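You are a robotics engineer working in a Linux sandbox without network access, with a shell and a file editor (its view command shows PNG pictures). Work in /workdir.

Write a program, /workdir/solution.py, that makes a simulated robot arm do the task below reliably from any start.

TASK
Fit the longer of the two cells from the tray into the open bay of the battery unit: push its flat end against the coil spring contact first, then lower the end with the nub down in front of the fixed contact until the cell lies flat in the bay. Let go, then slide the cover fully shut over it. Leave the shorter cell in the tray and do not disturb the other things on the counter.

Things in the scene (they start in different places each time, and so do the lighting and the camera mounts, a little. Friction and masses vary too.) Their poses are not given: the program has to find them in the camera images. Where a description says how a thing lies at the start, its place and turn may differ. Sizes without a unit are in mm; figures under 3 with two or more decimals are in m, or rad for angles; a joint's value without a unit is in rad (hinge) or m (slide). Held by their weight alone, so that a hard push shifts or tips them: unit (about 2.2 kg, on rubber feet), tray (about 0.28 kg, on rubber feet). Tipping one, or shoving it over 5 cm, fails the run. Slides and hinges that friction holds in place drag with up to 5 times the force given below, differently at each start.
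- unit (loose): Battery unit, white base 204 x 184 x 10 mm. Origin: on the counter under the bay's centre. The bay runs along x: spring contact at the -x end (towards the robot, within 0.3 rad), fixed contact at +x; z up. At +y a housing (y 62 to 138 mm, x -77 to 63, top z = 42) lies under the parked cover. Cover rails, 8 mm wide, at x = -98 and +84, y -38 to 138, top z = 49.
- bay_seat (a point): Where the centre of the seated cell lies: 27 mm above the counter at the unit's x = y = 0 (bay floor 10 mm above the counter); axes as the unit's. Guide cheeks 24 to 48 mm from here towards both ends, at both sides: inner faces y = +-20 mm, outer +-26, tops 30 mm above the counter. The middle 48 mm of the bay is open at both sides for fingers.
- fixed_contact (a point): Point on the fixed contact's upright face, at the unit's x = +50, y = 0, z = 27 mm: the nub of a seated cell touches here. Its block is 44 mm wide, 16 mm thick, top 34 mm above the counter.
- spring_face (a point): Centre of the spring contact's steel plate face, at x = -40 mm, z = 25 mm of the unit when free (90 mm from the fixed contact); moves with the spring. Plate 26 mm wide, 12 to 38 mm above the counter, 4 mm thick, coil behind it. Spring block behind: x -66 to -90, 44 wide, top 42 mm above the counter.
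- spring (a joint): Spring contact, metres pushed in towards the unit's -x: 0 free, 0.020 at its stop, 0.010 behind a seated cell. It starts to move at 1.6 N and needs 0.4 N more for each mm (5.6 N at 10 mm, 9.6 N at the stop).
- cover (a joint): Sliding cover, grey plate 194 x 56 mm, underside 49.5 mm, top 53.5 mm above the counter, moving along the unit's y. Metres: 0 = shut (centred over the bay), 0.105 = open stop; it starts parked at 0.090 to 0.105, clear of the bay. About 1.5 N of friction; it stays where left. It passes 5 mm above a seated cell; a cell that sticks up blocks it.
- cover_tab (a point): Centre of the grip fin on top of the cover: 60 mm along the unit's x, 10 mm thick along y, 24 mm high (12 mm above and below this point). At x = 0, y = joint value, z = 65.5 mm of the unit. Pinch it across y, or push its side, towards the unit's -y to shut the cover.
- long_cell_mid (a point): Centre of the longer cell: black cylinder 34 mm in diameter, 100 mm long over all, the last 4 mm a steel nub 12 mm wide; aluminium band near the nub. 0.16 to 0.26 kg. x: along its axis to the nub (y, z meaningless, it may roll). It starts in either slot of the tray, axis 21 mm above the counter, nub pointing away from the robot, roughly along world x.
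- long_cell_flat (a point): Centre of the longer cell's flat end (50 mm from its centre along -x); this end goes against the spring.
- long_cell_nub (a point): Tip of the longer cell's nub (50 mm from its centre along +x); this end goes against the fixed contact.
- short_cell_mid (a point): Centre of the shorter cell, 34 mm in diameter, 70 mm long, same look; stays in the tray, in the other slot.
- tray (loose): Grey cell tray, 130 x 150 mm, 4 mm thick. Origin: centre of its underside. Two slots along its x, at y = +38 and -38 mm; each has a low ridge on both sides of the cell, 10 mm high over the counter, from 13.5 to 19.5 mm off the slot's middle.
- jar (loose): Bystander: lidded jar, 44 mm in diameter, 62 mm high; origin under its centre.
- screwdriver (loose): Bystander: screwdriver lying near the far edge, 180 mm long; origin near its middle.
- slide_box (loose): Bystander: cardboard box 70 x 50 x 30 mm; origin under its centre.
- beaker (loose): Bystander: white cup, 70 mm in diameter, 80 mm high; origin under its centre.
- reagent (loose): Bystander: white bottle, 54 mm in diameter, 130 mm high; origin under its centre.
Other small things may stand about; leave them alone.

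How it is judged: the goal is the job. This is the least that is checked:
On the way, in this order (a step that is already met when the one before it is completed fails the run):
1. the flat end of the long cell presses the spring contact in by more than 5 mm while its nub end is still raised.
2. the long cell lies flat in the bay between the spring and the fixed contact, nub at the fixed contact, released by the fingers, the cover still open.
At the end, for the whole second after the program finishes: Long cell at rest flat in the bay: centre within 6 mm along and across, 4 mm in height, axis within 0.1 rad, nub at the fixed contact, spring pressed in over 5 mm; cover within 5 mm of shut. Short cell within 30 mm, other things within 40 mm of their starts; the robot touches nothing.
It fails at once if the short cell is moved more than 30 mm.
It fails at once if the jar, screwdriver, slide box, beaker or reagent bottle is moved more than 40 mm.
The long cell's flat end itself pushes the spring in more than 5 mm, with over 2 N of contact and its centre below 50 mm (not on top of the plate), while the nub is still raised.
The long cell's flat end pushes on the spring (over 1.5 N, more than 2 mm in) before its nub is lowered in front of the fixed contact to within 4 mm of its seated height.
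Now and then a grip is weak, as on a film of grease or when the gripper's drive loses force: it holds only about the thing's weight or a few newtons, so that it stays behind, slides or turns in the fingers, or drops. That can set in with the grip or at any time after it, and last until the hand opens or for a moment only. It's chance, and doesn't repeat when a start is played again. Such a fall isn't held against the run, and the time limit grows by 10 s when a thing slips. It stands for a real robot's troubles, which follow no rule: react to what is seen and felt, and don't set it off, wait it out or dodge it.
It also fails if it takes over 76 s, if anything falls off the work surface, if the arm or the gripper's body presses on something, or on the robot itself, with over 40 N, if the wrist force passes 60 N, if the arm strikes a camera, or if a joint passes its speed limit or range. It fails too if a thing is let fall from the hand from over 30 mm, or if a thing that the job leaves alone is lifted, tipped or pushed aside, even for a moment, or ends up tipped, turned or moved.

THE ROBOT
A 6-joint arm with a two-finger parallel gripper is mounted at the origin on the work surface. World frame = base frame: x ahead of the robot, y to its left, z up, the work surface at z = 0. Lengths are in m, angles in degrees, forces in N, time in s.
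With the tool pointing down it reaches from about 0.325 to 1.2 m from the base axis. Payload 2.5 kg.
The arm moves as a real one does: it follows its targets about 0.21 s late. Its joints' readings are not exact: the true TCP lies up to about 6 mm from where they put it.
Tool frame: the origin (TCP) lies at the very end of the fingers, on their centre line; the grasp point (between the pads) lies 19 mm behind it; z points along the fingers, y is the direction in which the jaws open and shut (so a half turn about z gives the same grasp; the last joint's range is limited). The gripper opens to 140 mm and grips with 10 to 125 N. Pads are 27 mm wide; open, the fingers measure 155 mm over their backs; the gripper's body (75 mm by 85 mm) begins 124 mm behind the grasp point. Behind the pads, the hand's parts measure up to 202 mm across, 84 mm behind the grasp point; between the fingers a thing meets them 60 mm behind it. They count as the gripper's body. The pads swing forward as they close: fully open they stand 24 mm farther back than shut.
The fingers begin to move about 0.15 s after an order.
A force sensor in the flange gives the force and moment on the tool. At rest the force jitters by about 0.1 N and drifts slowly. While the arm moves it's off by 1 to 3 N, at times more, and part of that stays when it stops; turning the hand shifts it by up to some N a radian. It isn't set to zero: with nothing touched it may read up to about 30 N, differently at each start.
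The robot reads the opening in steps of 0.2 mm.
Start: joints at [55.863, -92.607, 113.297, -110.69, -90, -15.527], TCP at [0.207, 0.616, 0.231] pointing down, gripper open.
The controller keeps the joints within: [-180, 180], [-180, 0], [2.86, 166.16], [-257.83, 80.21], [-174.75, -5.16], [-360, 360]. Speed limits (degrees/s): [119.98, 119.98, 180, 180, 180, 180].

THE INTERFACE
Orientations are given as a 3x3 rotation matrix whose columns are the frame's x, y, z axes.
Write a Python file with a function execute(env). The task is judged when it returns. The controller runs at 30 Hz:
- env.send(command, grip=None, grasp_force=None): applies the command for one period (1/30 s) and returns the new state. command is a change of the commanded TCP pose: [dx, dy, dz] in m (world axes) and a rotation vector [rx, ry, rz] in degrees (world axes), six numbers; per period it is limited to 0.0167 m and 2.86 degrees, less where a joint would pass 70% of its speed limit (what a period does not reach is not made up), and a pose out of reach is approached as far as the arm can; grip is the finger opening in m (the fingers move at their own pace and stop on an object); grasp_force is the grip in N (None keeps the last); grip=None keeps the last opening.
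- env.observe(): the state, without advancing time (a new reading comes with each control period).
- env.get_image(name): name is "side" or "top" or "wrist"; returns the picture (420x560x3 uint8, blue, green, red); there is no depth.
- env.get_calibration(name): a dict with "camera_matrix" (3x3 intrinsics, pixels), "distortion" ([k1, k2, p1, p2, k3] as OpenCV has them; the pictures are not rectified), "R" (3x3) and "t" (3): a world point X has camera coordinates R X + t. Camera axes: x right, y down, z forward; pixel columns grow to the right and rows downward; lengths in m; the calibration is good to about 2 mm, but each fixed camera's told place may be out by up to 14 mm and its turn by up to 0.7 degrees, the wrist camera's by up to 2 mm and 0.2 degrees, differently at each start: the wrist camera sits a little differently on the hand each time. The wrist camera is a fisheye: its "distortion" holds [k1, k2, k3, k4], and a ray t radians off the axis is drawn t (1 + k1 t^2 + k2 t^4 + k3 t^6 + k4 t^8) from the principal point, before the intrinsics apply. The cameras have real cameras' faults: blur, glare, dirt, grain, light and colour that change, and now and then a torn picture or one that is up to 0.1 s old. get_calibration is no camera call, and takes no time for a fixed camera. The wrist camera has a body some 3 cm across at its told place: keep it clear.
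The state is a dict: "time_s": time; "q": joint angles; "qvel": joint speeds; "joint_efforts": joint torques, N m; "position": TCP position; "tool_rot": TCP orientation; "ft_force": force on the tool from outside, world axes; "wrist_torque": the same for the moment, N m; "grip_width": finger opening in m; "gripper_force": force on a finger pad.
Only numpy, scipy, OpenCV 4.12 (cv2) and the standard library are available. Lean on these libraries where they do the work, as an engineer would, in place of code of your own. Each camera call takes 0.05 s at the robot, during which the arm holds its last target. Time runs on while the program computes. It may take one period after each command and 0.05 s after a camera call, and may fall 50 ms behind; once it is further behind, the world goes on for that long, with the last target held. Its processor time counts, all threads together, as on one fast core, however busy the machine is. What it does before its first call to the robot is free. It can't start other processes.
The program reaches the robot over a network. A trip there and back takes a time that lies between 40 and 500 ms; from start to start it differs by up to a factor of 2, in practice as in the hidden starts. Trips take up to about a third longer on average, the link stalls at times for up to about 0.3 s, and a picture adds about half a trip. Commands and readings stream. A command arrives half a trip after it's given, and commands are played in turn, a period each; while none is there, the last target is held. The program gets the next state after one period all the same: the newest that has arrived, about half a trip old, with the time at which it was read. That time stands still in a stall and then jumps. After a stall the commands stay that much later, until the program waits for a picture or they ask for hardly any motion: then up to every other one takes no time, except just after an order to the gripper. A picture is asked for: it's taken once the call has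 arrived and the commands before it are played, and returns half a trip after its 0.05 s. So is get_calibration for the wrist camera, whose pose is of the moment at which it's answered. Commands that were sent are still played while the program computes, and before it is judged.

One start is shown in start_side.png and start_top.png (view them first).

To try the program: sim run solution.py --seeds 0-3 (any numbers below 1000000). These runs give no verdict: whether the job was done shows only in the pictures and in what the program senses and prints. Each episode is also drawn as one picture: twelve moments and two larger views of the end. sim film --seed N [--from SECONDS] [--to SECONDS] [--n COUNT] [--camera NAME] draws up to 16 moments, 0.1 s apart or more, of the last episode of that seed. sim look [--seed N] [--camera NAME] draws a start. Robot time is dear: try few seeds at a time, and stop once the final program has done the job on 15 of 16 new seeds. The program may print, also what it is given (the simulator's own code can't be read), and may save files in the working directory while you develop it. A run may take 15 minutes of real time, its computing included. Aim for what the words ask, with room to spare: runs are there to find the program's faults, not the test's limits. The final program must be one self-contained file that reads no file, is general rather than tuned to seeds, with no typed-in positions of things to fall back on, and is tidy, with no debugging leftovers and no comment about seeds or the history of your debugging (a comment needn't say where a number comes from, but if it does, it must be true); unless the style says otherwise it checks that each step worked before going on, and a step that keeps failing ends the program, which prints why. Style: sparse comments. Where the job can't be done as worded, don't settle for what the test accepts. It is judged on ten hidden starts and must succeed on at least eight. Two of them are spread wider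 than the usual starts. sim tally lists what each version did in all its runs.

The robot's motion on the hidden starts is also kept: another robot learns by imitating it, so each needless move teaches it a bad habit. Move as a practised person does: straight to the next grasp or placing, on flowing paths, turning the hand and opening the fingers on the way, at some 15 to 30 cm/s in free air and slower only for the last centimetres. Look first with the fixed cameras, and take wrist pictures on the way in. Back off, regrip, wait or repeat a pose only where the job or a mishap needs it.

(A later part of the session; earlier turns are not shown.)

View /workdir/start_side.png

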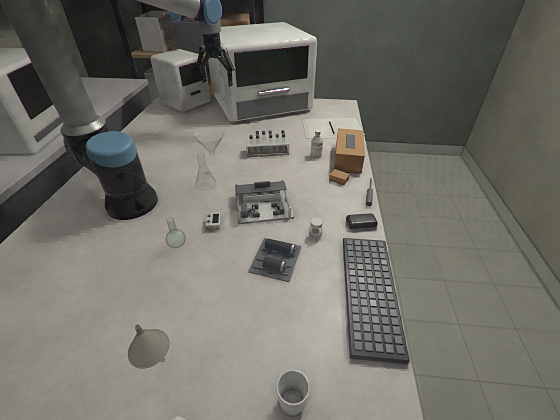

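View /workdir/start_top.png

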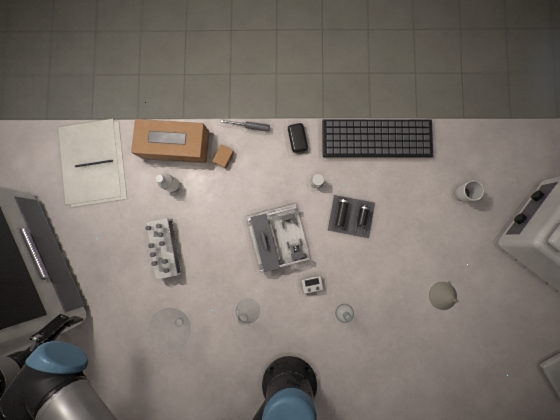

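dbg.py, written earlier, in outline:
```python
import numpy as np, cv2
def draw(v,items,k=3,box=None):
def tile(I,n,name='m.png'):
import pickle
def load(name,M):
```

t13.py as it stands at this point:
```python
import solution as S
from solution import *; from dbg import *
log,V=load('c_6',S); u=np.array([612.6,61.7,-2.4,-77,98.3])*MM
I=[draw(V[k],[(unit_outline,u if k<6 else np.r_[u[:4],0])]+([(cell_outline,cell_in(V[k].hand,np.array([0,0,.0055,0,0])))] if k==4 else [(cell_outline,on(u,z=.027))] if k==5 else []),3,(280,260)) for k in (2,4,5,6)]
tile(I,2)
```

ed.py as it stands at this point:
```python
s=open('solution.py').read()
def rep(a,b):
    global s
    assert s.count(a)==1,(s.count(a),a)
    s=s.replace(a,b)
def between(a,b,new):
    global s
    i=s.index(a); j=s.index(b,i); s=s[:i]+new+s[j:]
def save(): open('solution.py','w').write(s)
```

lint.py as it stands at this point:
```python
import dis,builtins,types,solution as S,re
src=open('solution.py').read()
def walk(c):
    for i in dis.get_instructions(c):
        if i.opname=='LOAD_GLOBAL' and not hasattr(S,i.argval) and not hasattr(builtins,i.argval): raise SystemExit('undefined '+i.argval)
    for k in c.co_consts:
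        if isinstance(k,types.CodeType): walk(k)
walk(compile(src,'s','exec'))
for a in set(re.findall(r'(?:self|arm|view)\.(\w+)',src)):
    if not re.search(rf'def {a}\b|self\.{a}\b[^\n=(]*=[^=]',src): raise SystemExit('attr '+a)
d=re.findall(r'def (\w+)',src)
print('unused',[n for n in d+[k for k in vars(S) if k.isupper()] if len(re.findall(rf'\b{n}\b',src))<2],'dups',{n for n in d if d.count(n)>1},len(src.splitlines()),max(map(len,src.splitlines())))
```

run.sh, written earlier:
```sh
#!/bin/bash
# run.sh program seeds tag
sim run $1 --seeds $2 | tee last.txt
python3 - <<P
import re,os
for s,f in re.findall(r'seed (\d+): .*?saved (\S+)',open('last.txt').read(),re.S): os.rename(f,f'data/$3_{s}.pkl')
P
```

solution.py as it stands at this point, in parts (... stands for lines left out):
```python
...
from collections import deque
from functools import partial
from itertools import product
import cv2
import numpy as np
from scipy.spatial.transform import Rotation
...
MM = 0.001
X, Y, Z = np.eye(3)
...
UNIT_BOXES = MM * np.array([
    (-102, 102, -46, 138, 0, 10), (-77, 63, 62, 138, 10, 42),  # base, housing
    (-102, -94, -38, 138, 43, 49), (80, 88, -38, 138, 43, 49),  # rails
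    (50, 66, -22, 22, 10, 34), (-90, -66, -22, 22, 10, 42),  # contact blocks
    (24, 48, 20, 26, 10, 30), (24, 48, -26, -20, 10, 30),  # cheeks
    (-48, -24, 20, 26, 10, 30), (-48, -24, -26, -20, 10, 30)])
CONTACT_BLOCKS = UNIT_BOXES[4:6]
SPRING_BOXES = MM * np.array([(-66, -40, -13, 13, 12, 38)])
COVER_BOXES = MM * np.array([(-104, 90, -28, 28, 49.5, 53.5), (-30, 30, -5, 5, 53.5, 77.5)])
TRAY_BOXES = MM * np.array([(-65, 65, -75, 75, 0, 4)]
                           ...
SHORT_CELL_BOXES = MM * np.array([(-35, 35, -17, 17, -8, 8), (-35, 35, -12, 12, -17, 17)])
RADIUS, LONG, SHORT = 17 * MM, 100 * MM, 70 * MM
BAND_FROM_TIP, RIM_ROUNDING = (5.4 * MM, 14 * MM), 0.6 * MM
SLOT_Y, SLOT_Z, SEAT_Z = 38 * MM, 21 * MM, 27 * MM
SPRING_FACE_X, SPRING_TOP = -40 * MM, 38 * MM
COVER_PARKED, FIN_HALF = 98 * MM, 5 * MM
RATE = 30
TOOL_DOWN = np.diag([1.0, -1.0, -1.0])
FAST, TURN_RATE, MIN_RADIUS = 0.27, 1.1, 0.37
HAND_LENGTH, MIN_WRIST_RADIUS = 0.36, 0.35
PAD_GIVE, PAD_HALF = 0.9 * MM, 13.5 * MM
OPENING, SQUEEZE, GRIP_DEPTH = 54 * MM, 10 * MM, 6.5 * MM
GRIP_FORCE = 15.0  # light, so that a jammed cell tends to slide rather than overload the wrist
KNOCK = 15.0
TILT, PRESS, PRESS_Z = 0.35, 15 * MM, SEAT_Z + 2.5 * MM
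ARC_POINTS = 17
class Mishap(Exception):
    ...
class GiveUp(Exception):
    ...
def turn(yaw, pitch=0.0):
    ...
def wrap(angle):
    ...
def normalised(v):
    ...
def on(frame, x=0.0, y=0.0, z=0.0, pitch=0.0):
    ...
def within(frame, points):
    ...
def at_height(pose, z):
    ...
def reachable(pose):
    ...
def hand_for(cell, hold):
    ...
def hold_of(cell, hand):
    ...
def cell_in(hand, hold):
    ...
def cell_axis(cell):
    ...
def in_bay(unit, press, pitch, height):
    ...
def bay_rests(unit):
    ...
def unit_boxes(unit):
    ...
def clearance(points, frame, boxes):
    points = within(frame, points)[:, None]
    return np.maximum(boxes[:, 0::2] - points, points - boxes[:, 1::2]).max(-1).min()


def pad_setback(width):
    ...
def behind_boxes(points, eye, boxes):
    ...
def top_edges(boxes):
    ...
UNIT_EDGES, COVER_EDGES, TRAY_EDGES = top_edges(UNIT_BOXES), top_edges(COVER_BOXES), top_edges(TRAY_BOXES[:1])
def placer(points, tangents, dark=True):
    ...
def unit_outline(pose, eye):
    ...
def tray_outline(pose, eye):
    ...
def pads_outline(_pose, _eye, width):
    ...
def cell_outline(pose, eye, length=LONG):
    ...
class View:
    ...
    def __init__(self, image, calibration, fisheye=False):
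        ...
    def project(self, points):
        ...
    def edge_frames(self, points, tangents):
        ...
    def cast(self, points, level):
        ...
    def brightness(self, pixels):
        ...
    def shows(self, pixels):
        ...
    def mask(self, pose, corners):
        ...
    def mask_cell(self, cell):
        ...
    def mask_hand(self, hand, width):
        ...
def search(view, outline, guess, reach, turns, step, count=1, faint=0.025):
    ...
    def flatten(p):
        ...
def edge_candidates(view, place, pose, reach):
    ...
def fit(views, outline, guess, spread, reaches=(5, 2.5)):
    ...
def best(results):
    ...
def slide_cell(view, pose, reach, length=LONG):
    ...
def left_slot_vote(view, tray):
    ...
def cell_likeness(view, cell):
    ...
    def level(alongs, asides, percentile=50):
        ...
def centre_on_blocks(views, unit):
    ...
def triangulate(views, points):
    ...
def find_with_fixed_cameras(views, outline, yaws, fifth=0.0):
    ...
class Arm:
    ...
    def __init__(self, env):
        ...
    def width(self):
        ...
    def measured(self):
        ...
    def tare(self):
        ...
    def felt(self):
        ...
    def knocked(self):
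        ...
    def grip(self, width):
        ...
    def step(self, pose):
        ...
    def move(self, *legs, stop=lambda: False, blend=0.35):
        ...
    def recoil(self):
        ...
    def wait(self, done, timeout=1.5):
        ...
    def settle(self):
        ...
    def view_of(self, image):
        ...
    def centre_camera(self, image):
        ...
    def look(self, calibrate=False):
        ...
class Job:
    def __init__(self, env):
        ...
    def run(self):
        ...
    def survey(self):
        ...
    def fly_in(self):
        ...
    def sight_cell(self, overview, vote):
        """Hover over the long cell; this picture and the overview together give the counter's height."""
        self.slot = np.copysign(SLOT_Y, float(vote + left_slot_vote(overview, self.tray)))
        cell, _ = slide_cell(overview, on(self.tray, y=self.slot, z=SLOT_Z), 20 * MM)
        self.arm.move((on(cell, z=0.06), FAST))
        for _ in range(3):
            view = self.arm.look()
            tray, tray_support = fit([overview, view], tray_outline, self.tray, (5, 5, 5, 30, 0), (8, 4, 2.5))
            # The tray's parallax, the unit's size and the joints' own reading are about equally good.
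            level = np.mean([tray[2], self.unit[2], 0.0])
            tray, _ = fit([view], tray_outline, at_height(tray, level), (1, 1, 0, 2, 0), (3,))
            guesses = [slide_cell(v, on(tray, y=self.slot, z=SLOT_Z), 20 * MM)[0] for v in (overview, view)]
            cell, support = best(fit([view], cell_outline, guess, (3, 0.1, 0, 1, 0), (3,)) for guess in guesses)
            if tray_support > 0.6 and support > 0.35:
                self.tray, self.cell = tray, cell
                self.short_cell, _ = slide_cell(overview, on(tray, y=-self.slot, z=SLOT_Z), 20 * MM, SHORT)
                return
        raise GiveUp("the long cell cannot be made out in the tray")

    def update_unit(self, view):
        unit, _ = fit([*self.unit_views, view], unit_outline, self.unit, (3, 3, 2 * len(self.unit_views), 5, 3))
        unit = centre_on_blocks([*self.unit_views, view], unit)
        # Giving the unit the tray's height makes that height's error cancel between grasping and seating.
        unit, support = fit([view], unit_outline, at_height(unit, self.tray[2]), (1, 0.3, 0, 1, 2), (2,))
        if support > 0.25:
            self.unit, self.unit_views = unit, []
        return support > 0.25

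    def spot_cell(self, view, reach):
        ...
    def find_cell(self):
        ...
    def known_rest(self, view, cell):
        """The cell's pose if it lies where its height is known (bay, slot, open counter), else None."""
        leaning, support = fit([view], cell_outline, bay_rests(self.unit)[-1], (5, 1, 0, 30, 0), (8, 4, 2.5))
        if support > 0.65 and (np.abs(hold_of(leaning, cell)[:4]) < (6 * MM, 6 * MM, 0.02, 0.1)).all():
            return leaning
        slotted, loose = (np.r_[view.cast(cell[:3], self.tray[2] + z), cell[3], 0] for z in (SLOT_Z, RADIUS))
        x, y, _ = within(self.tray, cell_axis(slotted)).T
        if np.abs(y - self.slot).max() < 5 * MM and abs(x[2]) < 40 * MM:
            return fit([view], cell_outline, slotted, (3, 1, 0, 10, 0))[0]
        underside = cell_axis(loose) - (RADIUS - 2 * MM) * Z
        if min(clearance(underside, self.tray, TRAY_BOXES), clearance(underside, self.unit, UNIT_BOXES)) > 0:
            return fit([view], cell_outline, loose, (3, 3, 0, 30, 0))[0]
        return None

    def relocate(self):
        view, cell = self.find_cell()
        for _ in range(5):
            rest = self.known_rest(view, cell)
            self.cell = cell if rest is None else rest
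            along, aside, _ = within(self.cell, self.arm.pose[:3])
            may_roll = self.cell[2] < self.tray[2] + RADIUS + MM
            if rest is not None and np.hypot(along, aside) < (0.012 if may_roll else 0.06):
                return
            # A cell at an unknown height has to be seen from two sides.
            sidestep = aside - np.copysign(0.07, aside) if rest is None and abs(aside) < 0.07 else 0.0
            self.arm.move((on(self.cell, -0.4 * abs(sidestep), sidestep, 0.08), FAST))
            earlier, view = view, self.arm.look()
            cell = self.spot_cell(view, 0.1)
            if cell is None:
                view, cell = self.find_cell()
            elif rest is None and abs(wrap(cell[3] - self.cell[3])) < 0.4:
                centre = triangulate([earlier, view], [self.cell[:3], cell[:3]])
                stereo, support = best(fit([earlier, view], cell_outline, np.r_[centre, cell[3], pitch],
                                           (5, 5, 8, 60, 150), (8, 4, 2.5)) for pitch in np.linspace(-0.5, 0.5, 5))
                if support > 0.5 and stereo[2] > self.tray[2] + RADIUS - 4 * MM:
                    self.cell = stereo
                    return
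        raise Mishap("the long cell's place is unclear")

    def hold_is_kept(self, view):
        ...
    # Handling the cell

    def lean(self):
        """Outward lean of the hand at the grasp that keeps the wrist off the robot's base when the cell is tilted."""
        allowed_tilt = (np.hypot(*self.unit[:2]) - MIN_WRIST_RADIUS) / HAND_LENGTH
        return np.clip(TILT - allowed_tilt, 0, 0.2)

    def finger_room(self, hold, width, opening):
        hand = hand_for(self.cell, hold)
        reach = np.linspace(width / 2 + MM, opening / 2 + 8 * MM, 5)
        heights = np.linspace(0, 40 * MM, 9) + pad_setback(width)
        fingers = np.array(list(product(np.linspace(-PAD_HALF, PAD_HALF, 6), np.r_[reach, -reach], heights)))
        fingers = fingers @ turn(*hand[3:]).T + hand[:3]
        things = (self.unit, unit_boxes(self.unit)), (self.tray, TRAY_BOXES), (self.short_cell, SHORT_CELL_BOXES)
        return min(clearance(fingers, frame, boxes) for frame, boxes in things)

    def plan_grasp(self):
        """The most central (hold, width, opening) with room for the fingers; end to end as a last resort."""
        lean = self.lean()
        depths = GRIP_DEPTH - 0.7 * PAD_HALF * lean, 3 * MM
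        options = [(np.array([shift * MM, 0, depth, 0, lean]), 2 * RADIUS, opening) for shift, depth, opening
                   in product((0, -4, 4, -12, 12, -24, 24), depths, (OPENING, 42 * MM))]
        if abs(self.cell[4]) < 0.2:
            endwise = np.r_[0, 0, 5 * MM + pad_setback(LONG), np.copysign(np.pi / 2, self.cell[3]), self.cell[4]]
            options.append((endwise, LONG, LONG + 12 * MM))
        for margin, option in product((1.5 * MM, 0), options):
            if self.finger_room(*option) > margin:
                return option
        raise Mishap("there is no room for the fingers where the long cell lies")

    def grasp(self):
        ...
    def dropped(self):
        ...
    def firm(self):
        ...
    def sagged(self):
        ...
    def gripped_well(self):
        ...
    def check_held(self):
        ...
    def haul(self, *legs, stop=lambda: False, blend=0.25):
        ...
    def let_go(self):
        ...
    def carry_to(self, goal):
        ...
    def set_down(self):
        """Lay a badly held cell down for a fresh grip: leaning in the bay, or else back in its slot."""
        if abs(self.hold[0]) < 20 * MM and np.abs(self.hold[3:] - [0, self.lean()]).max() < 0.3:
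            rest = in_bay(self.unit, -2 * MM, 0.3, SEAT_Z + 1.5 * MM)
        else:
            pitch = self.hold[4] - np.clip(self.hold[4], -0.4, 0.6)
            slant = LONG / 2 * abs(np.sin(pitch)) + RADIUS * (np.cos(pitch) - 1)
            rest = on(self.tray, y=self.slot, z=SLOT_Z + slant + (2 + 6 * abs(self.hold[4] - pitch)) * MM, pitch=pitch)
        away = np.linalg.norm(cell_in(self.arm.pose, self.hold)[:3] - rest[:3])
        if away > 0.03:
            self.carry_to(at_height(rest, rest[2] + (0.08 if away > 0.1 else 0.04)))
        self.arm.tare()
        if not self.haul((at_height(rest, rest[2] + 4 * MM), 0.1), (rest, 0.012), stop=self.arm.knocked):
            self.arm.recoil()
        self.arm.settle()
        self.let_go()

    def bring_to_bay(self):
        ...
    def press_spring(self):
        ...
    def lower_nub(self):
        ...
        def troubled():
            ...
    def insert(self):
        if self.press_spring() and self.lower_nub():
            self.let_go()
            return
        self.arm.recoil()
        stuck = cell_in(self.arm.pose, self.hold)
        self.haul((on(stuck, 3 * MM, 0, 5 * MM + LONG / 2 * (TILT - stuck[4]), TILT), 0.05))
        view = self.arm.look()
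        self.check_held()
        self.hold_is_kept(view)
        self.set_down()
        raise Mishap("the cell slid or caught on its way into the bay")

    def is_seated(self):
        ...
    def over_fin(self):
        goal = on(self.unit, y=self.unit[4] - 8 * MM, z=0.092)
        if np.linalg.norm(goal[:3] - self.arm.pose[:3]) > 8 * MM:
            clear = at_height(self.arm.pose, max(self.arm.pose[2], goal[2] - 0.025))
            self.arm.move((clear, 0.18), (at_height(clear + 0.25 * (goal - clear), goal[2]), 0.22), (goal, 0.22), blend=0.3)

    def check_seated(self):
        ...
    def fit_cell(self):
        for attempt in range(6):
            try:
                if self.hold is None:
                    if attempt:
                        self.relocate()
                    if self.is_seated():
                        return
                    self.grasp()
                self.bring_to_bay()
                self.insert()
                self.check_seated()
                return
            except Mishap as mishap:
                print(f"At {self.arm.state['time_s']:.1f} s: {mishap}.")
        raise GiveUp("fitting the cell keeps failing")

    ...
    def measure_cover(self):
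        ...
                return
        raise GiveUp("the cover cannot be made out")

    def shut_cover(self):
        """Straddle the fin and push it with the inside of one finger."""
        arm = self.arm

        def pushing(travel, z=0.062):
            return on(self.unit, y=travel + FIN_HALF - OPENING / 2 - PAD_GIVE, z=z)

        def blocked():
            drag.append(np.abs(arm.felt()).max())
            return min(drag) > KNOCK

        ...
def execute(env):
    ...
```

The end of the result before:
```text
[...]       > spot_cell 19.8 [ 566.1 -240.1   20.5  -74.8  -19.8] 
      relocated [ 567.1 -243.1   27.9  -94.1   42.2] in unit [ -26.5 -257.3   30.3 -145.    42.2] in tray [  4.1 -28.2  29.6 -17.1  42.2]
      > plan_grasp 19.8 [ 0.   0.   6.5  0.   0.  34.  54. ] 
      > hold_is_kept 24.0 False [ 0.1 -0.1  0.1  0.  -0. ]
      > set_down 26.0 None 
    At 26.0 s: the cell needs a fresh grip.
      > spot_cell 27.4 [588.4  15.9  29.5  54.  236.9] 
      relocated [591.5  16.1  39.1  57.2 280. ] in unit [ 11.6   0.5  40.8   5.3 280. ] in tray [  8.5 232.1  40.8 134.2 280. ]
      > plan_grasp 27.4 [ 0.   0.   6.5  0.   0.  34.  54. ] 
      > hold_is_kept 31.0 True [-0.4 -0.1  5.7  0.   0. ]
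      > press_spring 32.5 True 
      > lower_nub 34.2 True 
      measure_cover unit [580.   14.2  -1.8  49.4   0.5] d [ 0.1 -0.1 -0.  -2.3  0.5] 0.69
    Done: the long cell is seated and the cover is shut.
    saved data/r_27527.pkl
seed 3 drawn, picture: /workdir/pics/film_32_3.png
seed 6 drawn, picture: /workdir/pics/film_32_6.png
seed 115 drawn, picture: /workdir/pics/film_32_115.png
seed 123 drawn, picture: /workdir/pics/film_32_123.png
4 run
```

```bash
cd /workdir; sed -n '/seed 115: ran/,/saved/p' last.txt | grep "update\|check"; cat > t13.py <<'E'
import solution as S
from solution import *; from dbg import *
log,V=load('h_115',S); u=np.array([638,140,-4.2,203,101])*MM
print([round(v.s['time_s'],2) for v in V])
print([(round(l[2]['time_s'],2),round(np.linalg.norm(l[2]['position']-V[7].s['position'])*1e3,1)) for l in log if 21.2<l[2]['time_s']<22.2])
I=[draw(V[k],[(unit_outline,u if k<9 else np.r_[u[:4],0])]+([(cell_outline,cell_in(V[k].hand,np.array([0,0.001,.0055,0,0])))] if k==7 else [(cell_outline,on(u,z=.027))] if k==8 else []),3,(280,260)) for k in (7,8,9,10)]
tile([np.vstack([np.hstack(I[:2]),np.hstack(I[2:]),trace(log,19,34,1680)])],1)
E
python3 t13.py
```

View /workdir/m.png

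```text
      update_unit unit [638.4 139.2  -6.8 201.3  99.9] d [ 0.2  0.2  0.2  8.7 -3.6] 0.70
      update_unit unit [638.  139.   -4.2 203.3  98.6] d [-0.4 -0.2 -0.   2.  -1.3] 0.66
      check_seated cell [637.  138.8  22.8 203.    0. ] d [-1.  -0.2  0.  -0.3  0. ] 0.63
      check_seated cell [640.6 139.9  29.3 203.4 130. ] d [-1.3  0.1 -0.   0.2 -0. ] 0.53
      check_seated cell [645.9 141.3  36.6 203.2 280. ] d [-3.   0.1 -0.  -0.1  0. ] 0.41
[0.33, 0.71, 5.22, 7.7, 12.94, 15.21, 18.08, 22.02, 27.4, 30.53, 33.12]
[(21.23, np.float64(35.5)), (21.26, np.float64(29.3)), (21.29, np.float64(23.6)), (21.31, np.float64(21.0)), (21.36, np.float64(14.5)), (21.39, np.float64(11.1)), (21.42, np.float64(9.0)), (21.45, np.float64(6.7)), (21.48, np.float64(5.1)), (21.52, np.float64(3.5)), (21.56, np.float64(2.6)), (21.58, np.float64(2.1)), (21.62, np.float64(1.4)), (21.65, np.float64(1.1)), (21.69, np.float64(0.8)), (21.73, np.float64(0.5)), (22.12, np.float64(0.0)), (22.16, np.float64(0.0)), (22.18, np.float64(0.0))]
```

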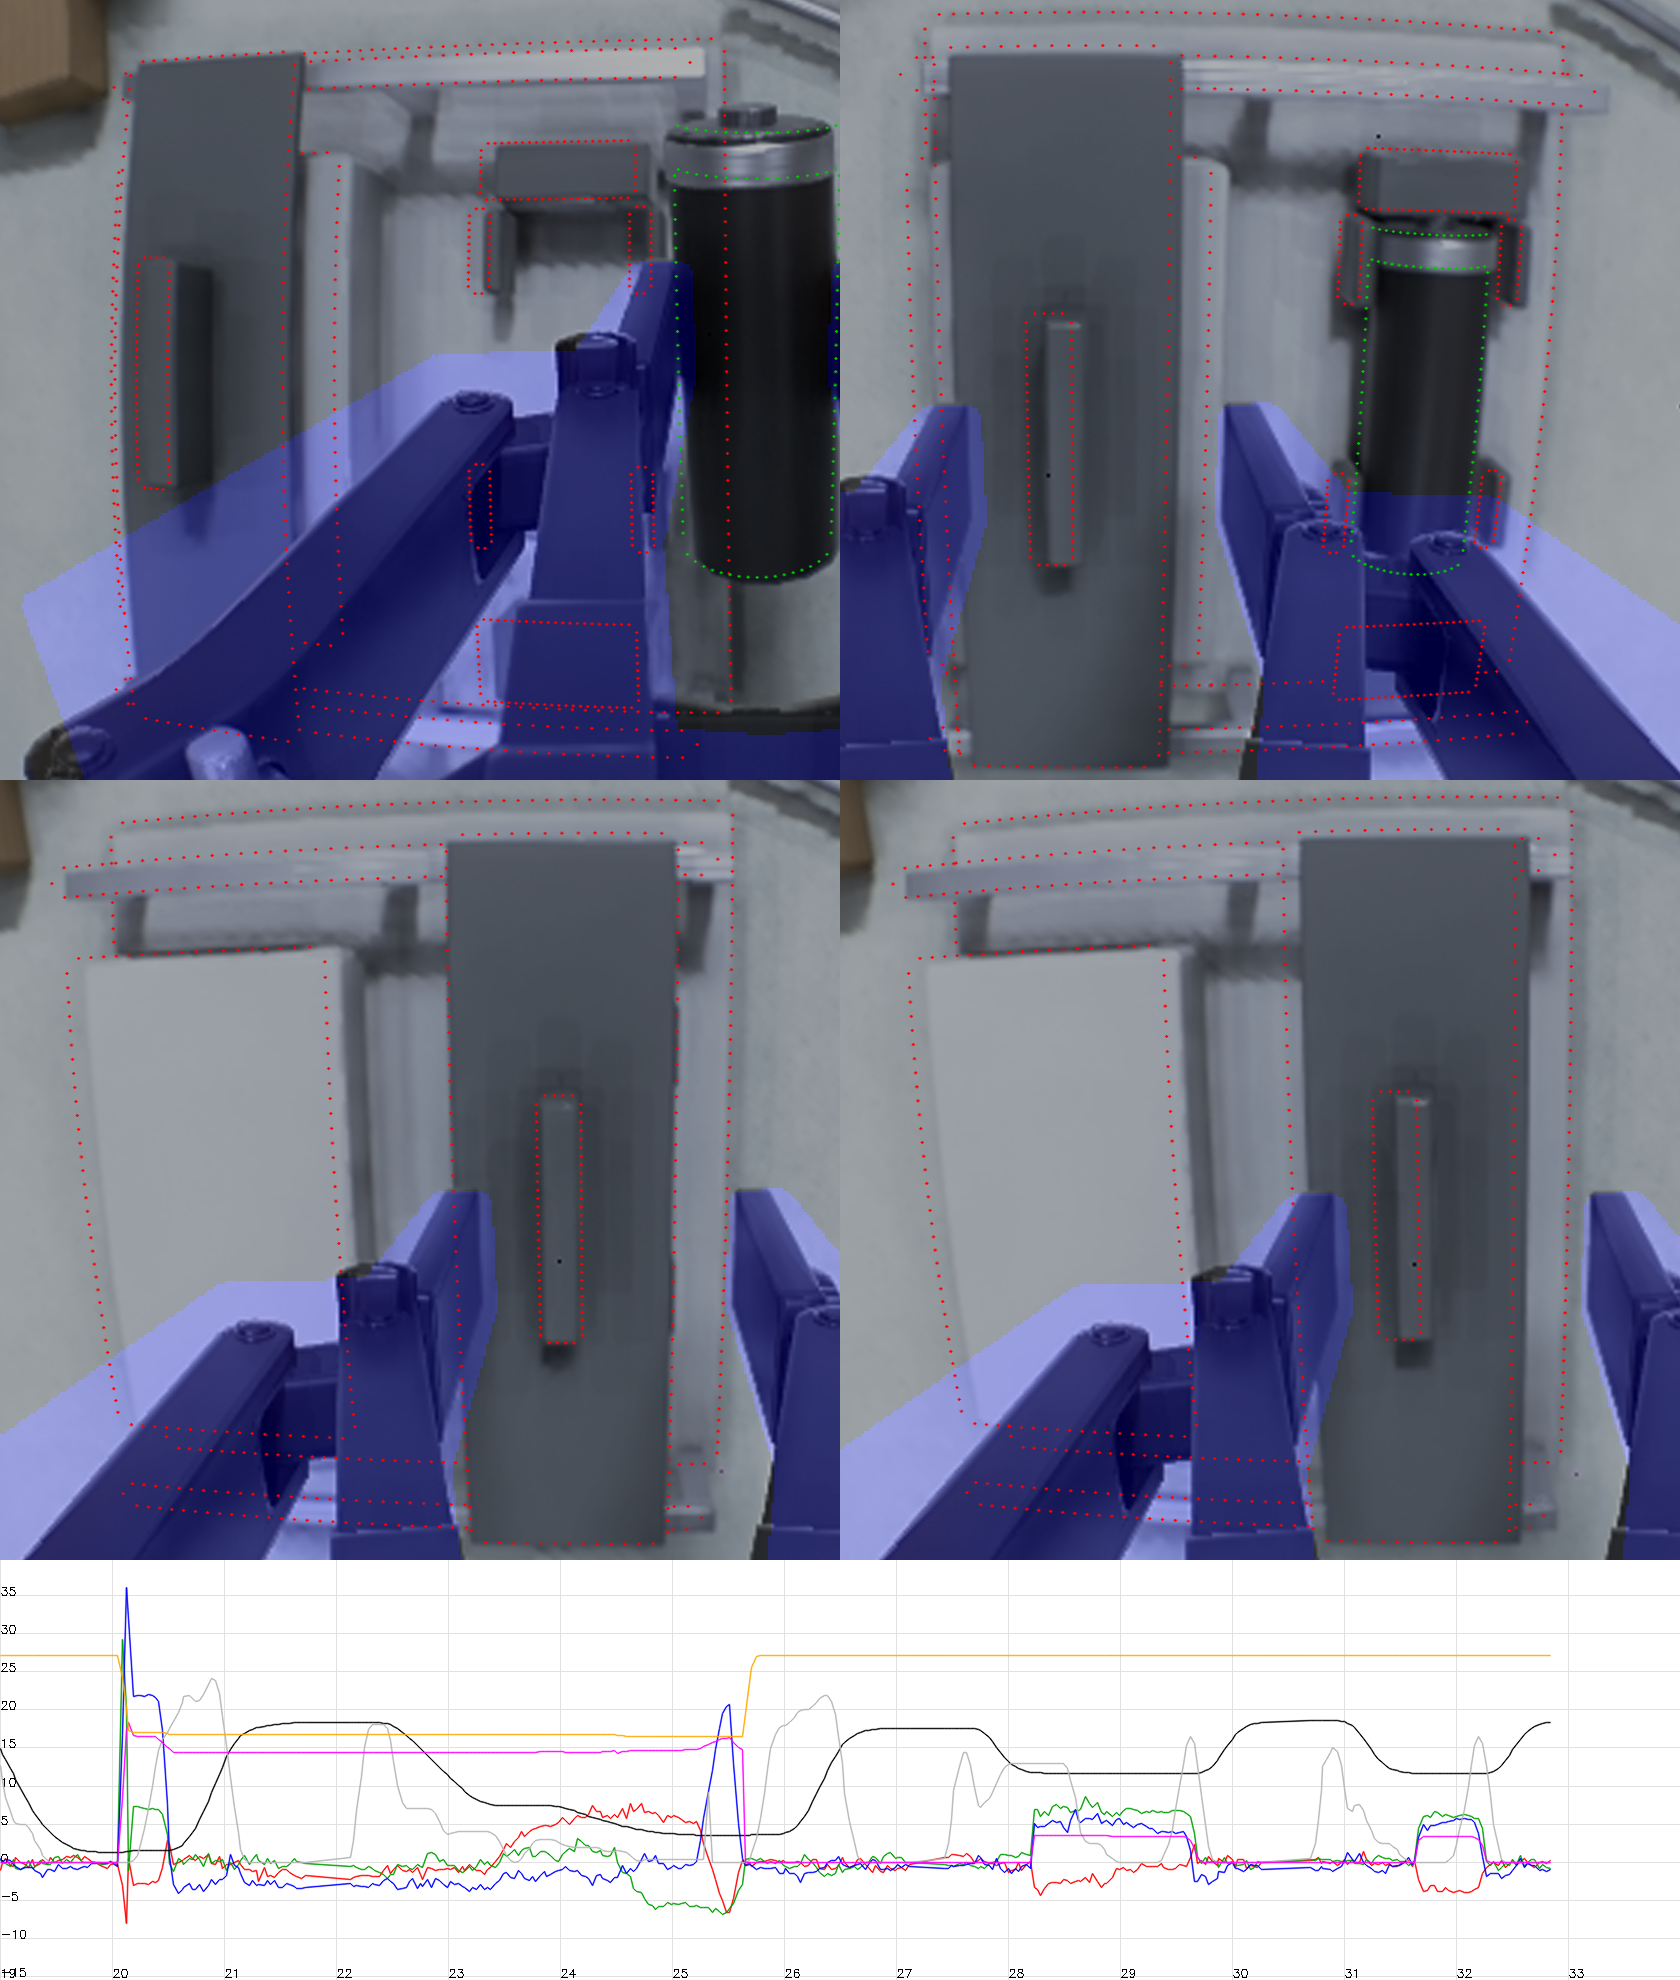

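```bash
cd /workdir; python3 - <<'E'
from ed import *
rep('''                self.tray, self.cell = tray, cell
''','''                self.tray, self.cell = tray, cell
                self.unit[:3] = overview.cast(self.unit[:3], level)
''')
rep('centre_on_blocks([*self.unit_views, view], unit)','centre_on_blocks([*self.unit_views, view, view], unit)  # the close view counts double')
rep('''s: {mishap}.")
''','''s: {mishap}.")
                self.unit_views = []  # the unit may have been nudged
''')
rep('product((1.5 * MM, 0), options)','product((2.5 * MM, MM, 0), options)')
rep('''                if support > 0.5 and stereo[2] > self.tray[2] + RADIUS - 4 * MM:
''','''                room = min(self.room_around(cell_axis(stereo)[1:-1]) + 4 * MM, stereo[2] - self.tray[2])
                if support > 0.5 and room > RADIUS - 3 * MM:
''')
rep('''        fingers = fingers @ turn(*hand[3:]).T + hand[:3]
        things = (self.unit, unit_boxes(self.unit)), (self.tray, TRAY_BOXES), (self.short_cell, SHORT_CELL_BOXES)
        return min(clearance(fingers, frame, boxes) for frame, boxes in things)
''','''        return self.room_around(fingers @ turn(*hand[3:]).T + hand[:3])
''')
rep('''    def finger_room(''','''    def room_around(self, points):
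        things = (self.unit, unit_boxes(self.unit)), (self.tray, TRAY_BOXES), (self.short_cell, SHORT_CELL_BOXES)
        return min(clearance(points, frame, boxes) for frame, boxes in things)

    def finger_room(''')
rep('''    return np.maximum(boxes[:, 0::2] - points, points - boxes[:, 1::2]).max(-1).min()''','''    return np.linalg.norm(points - np.clip(points, boxes[:, 0::2], boxes[:, 1::2]), axis=-1).min()''')
rep('[1:-1]) + 4 * MM, stereo','[1:-1]), stereo')
rep('''        underside = cell_axis(loose) - (RADIUS - 2 * MM) * Z
        if min(clearance(underside, self.tray, TRAY_BOXES), clearance(underside, self.unit, UNIT_BOXES)) > 0:''','''        if self.room_around(cell_axis(loose) - (RADIUS - 2 * MM) * Z) > 0:''')
rep('0.3, SEAT_Z + 1.5 * MM)\n        else','0.3, SEAT_Z + 3.5 * MM)\n        else')
rep('slant + (2 + 6','slant + (3 + 6')
between('        stuck = cell_in','        raise Mishap("the cell slid or caught','''        # Moving only up and away from the spring cannot wedge the cell, however it sits in the fingers.
        eased = in_bay(self.unit, 0, TILT, PRESS_Z + 4 * MM)
        if cell_in(self.arm.pose, self.hold)[2] > eased[2]:
            self.set_down()
        else:
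            self.haul((in_bay(self.unit, 0.75 * PRESS, TILT, PRESS_Z + 4 * MM), 0.06), (eased, 0.06))
            self.arm.settle()
            self.let_go()
''')
rep('''        def pushing(travel, z=0.062):
            return on(self.unit, y=travel + FIN_HALF - OPENING / 2 - PAD_GIVE, z=z)''','''        def pushing(travel):
            return on(self.unit, y=travel + FIN_HALF - OPENING / 2 - PAD_GIVE, z=0.062)''')
rep('''            self.arm.move((clear, 0.18), (at_height(clear + 0.25 * (goal - clear), goal[2]), 0.22), (goal, 0.22), blend=0.3)''','''            crest = at_height(clear + 0.25 * (goal - clear), goal[2])
            self.arm.move((clear, 0.18), (crest, 0.22), (goal, 0.22), blend=0.3)''')
rep("            # The tray's parallax, the unit's size and the joints' own reading are about equally good.","            # Average what the tray's parallax, the unit's size and the joints' readings say.")
save()
E
echo '{"61325":["lower_nub",12,40],"98455":["carry_to",35,6],"36374":["lower_nub",5,3]}' > modes.json
python3 lint.py && cat solution.py trace.py inj.py rec.py > fault.py && ./run.sh fault.py 123,132,100 i | grep -v "update_unit\|check_seated\|fixed"
```

```bash
cd /workdir; for s in $(seq 200 299); do f=$(sim look --seed $s --camera top | awk '{print $2}'); mv $f looks/top_$s.png; done
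cat > t18.py <<'E'
from solution import *; from dbg import *
d=pickle.load(open('data/p0.pkl','rb')); R=[]
for s in range(200,300):
    v=View(cv2.imread(f'looks/top_{s}.png'),d['top'][1]); m=v.cast(v.eye+v.R[2],0.)
    U=search(v,unit_outline,np.r_[m,0,.098],.55,np.linspace(-.6,.6,17),.0045,4); T=search(v,tray_outline,np.r_[m,0,0],.55,np.linspace(-1.5,1.5,35),.0045,4)
    (u,a),(t,b)=U[0],T[0]
    R.append([s,*u[[0,1,3]],a,U[1][1],*t[[0,1,3]],b,T[1][1],np.hypot(*u[:2]),np.linalg.norm(u[:2]-t[:2])])
R=np.array(R); print(R.min(0),R.max(0),sep='\n')
for k in (11,4,9,12): print(R[np.argsort(R[:,k])[:3]])
print(R[np.argsort(-abs(R[:,8]))[:3]])
E
python3 t18.py
```

```text
unused ['execute'] dups {'__init__'} 953 124
seed 123: ran (30.7 s, 1.32 s of it while the program computed)
  peaks (forces smoothed over 0.04 s; joint_speed as a share of its limit): {'wrist_N': 9.86, 'joint_speed': 0.44}
  printed:
      MODE ['lower_nub', 12, 40]
      > plan_grasp 6.9 [ 0.   0.   6.5  0.   0.  34.  54. ] 
      > hold_is_kept 10.7 True [-0.1 -0.2  6.6  0.   0. ]
      > press_spring 12.2 True 
      > lower_nub 12.9 False 
    At 14.0 s: the cell slid or caught on its way into the bay.
      > spot_cell 15.4 [ 555.7    4.6   21.4 -189.3    6.1] 
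      > spot_cell 17.1 [ 557.4    1.7   24.1 -220.4    0.6] 
      relocated [ 559.5    3.6   32.2 -190.8   95.5] in unit [ 3.   0.4 35.4 -4.9 95.5] in tray [-41.8 323.5  35.4 118.3  95.5]
      > plan_grasp 17.1 [ 0.   0.   6.5  0.   0.  34.  54. ] 
      > hold_is_kept 20.9 True [-0.1 -0.3  6.   0.   0. ]
      > press_spring 22.4 True 
      > lower_nub 24.2 True 
      measure_cover unit [ 556.6    1.8   -3.2 -186.5   -0.4] d [-0.2  0.3  0.  -5.2 -0.4] 0.65
    Done: the long cell is seated and the cover is shut.
    saved data/r_61325.pkl
seed 132: ran (26.31 s, 1.35 s of it while the program computed)
  peaks (forces smoothed over 0.04 s; joint_speed as a share of its limit): {'wrist_N': 8.21, 'joint_speed': 0.34}
  printed:
      MODE ['carry_to', 35, 6]
      > plan_grasp 6.8 [ 0.   0.   6.5  0.   0.  34.  54. ] 
    At 10.4 s: the cell slipped out of the fingers.
      > spot_cell 11.7 [511.1 109.9  34.2 224.6  -0.1] 
      > spot_cell 13.2 [507.4 115.3  11.3 223.1 -21.2] 
      relocated [508.3 115.5  14.8 223.3   0. ] in unit [ 28.7 -60.   17.   -8.3   0. ] in tray [-32.6 428.1  17.  126.8   0. ]
      > plan_grasp 13.2 [ 0.  0.  3.  0.  0. 34. 42.] 
      > hold_is_kept 16.8 True [-0.2 -0.2  2.7  0.   0. ]
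      > press_spring 18.3 True 
      > lower_nub 20.1 True 
      measure_cover unit [465.  164.2  -2.2 229.9   0.2] d [-0.4 -0.6 -0.  -8.4  0.2] 0.68
    Done: the long cell is seated and the cover is shut.
    saved data/r_98455.pkl
seed 100: ran (31.13 s, 1.37 s of it while the program computed)
  peaks (forces smoothed over 0.04 s; joint_speed as a share of its limit): {'wrist_N': 44.08, 'joint_speed': 0.49}
  printed:
      MODE ['lower_nub', 5, 3]
      > plan_grasp 6.8 [ 0.   0.   6.5  0.   0.  34.  54. ] 
      > hold_is_kept 10.9 True [-0.3 -0.1  6.4  0.   0. ]
      > press_spring 12.4 True 
      > lower_nub 12.9 False 
    At 14.3 s: the cell slid or caught on its way into the bay.
      > spot_cell 15.8 [ 620.5   93.2   21.6 -283.5  342.3] 
      > spot_cell 17.5 [ 621.3   88.    27.9 -302.8  380.1] 
      relocated [ 625.7   91.    44.4 -279.2  455.5] in unit [ 37.6   0.1  47.8  -2.6 455.5] in tray [  243.6    53.4    47.8 -1145.4   455.5]
      > plan_grasp 17.5 [ 0.   0.   6.5  0.   0.  34.  54. ] 
      > hold_is_kept 21.4 True [-0.2 -0.1  5.9  0.   0. ]
      > press_spring 22.9 True 
      > lower_nub 24.4 True 
      measure_cover unit [ 588.5  101.4   -3.5 -276.    -0.8] d [-0.8  0.7 -0.  -2.8 -0.8] 0.71
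    Done: the long cell is seated and the cover is shut.
    saved data/r_36374.pkl
seed 100 drawn, picture: /workdir/pics/film_35_100.png
seed 123 drawn, picture: /workdir/pics/film_35_123.png
seed 132 drawn, picture: /workdir/pics/film_35_132.png
3 run
```

```text
[200.     0.43  -0.13  -0.38   0.24   0.21   0.38  -0.39  -0.79   0.83   0.75   0.46   0.18]
[299.     0.69   0.21   0.3    0.53   0.41   0.9   -0.1    1.5    0.98   0.87   0.69   0.55]
[[293.     0.45   0.04  -0.22   0.45   0.29   0.46  -0.32   0.     0.97   0.78   0.46   0.36]
 [222.     0.43   0.17   0.22   0.46   0.37   0.52  -0.37  -0.35   0.97   0.81   0.46   0.54]
 [279.     0.46   0.11  -0.15   0.49   0.31   0.52  -0.24  -0.62   0.98   0.8    0.48   0.36]]
[[239.     0.48   0.05  -0.07   0.24   0.21   0.9   -0.21   1.5    0.83   0.77   0.48   0.49]
 [258.     0.58   0.08  -0.22   0.27   0.25   0.44  -0.33  -0.09   0.96   0.81   0.59   0.43]
 [286.     0.57   0.06  -0.15   0.34   0.3    0.49  -0.13  -0.53   0.98   0.83   0.57   0.2 ]]
[[239.     0.48   0.05  -0.07   0.24   0.21   0.9   -0.21   1.5    0.83   0.77   0.48   0.49]
 [238.     0.58   0.04   0.     0.37   0.31   0.54  -0.3   -0.26   0.93   0.79   0.58   0.34]
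 [295.     0.57  -0.04   0.22   0.45   0.35   0.42  -0.36   0.35   0.95   0.8    0.57   0.36]]
[[246.     0.58   0.     0.15   0.42   0.31   0.58  -0.18   0.97   0.97   0.78   0.58   0.18]
 [272.     0.55  -0.03   0.15   0.44   0.3    0.55  -0.21   0.35   0.97   0.8    0.55   0.18]
 [249.     0.52  -0.01  -0.3    0.45   0.35   0.51  -0.19   0.09   0.96   0.84   0.52   0.18]]
[[239.     0.48   0.05  -0.07   0.24   0.21   0.9   -0.21   1.5    0.83   0.77   0.48   0.49]
 [246.     0.58   0.     0.15   0.42   0.31   0.58  -0.18   0.97   0.97   0.78   0.58   0.18]
 [230.     0.56   0.14   0.3    0.42   0.33   0.6   -0.1    0.88   0.97   0.82   0.58   0.24]]
```

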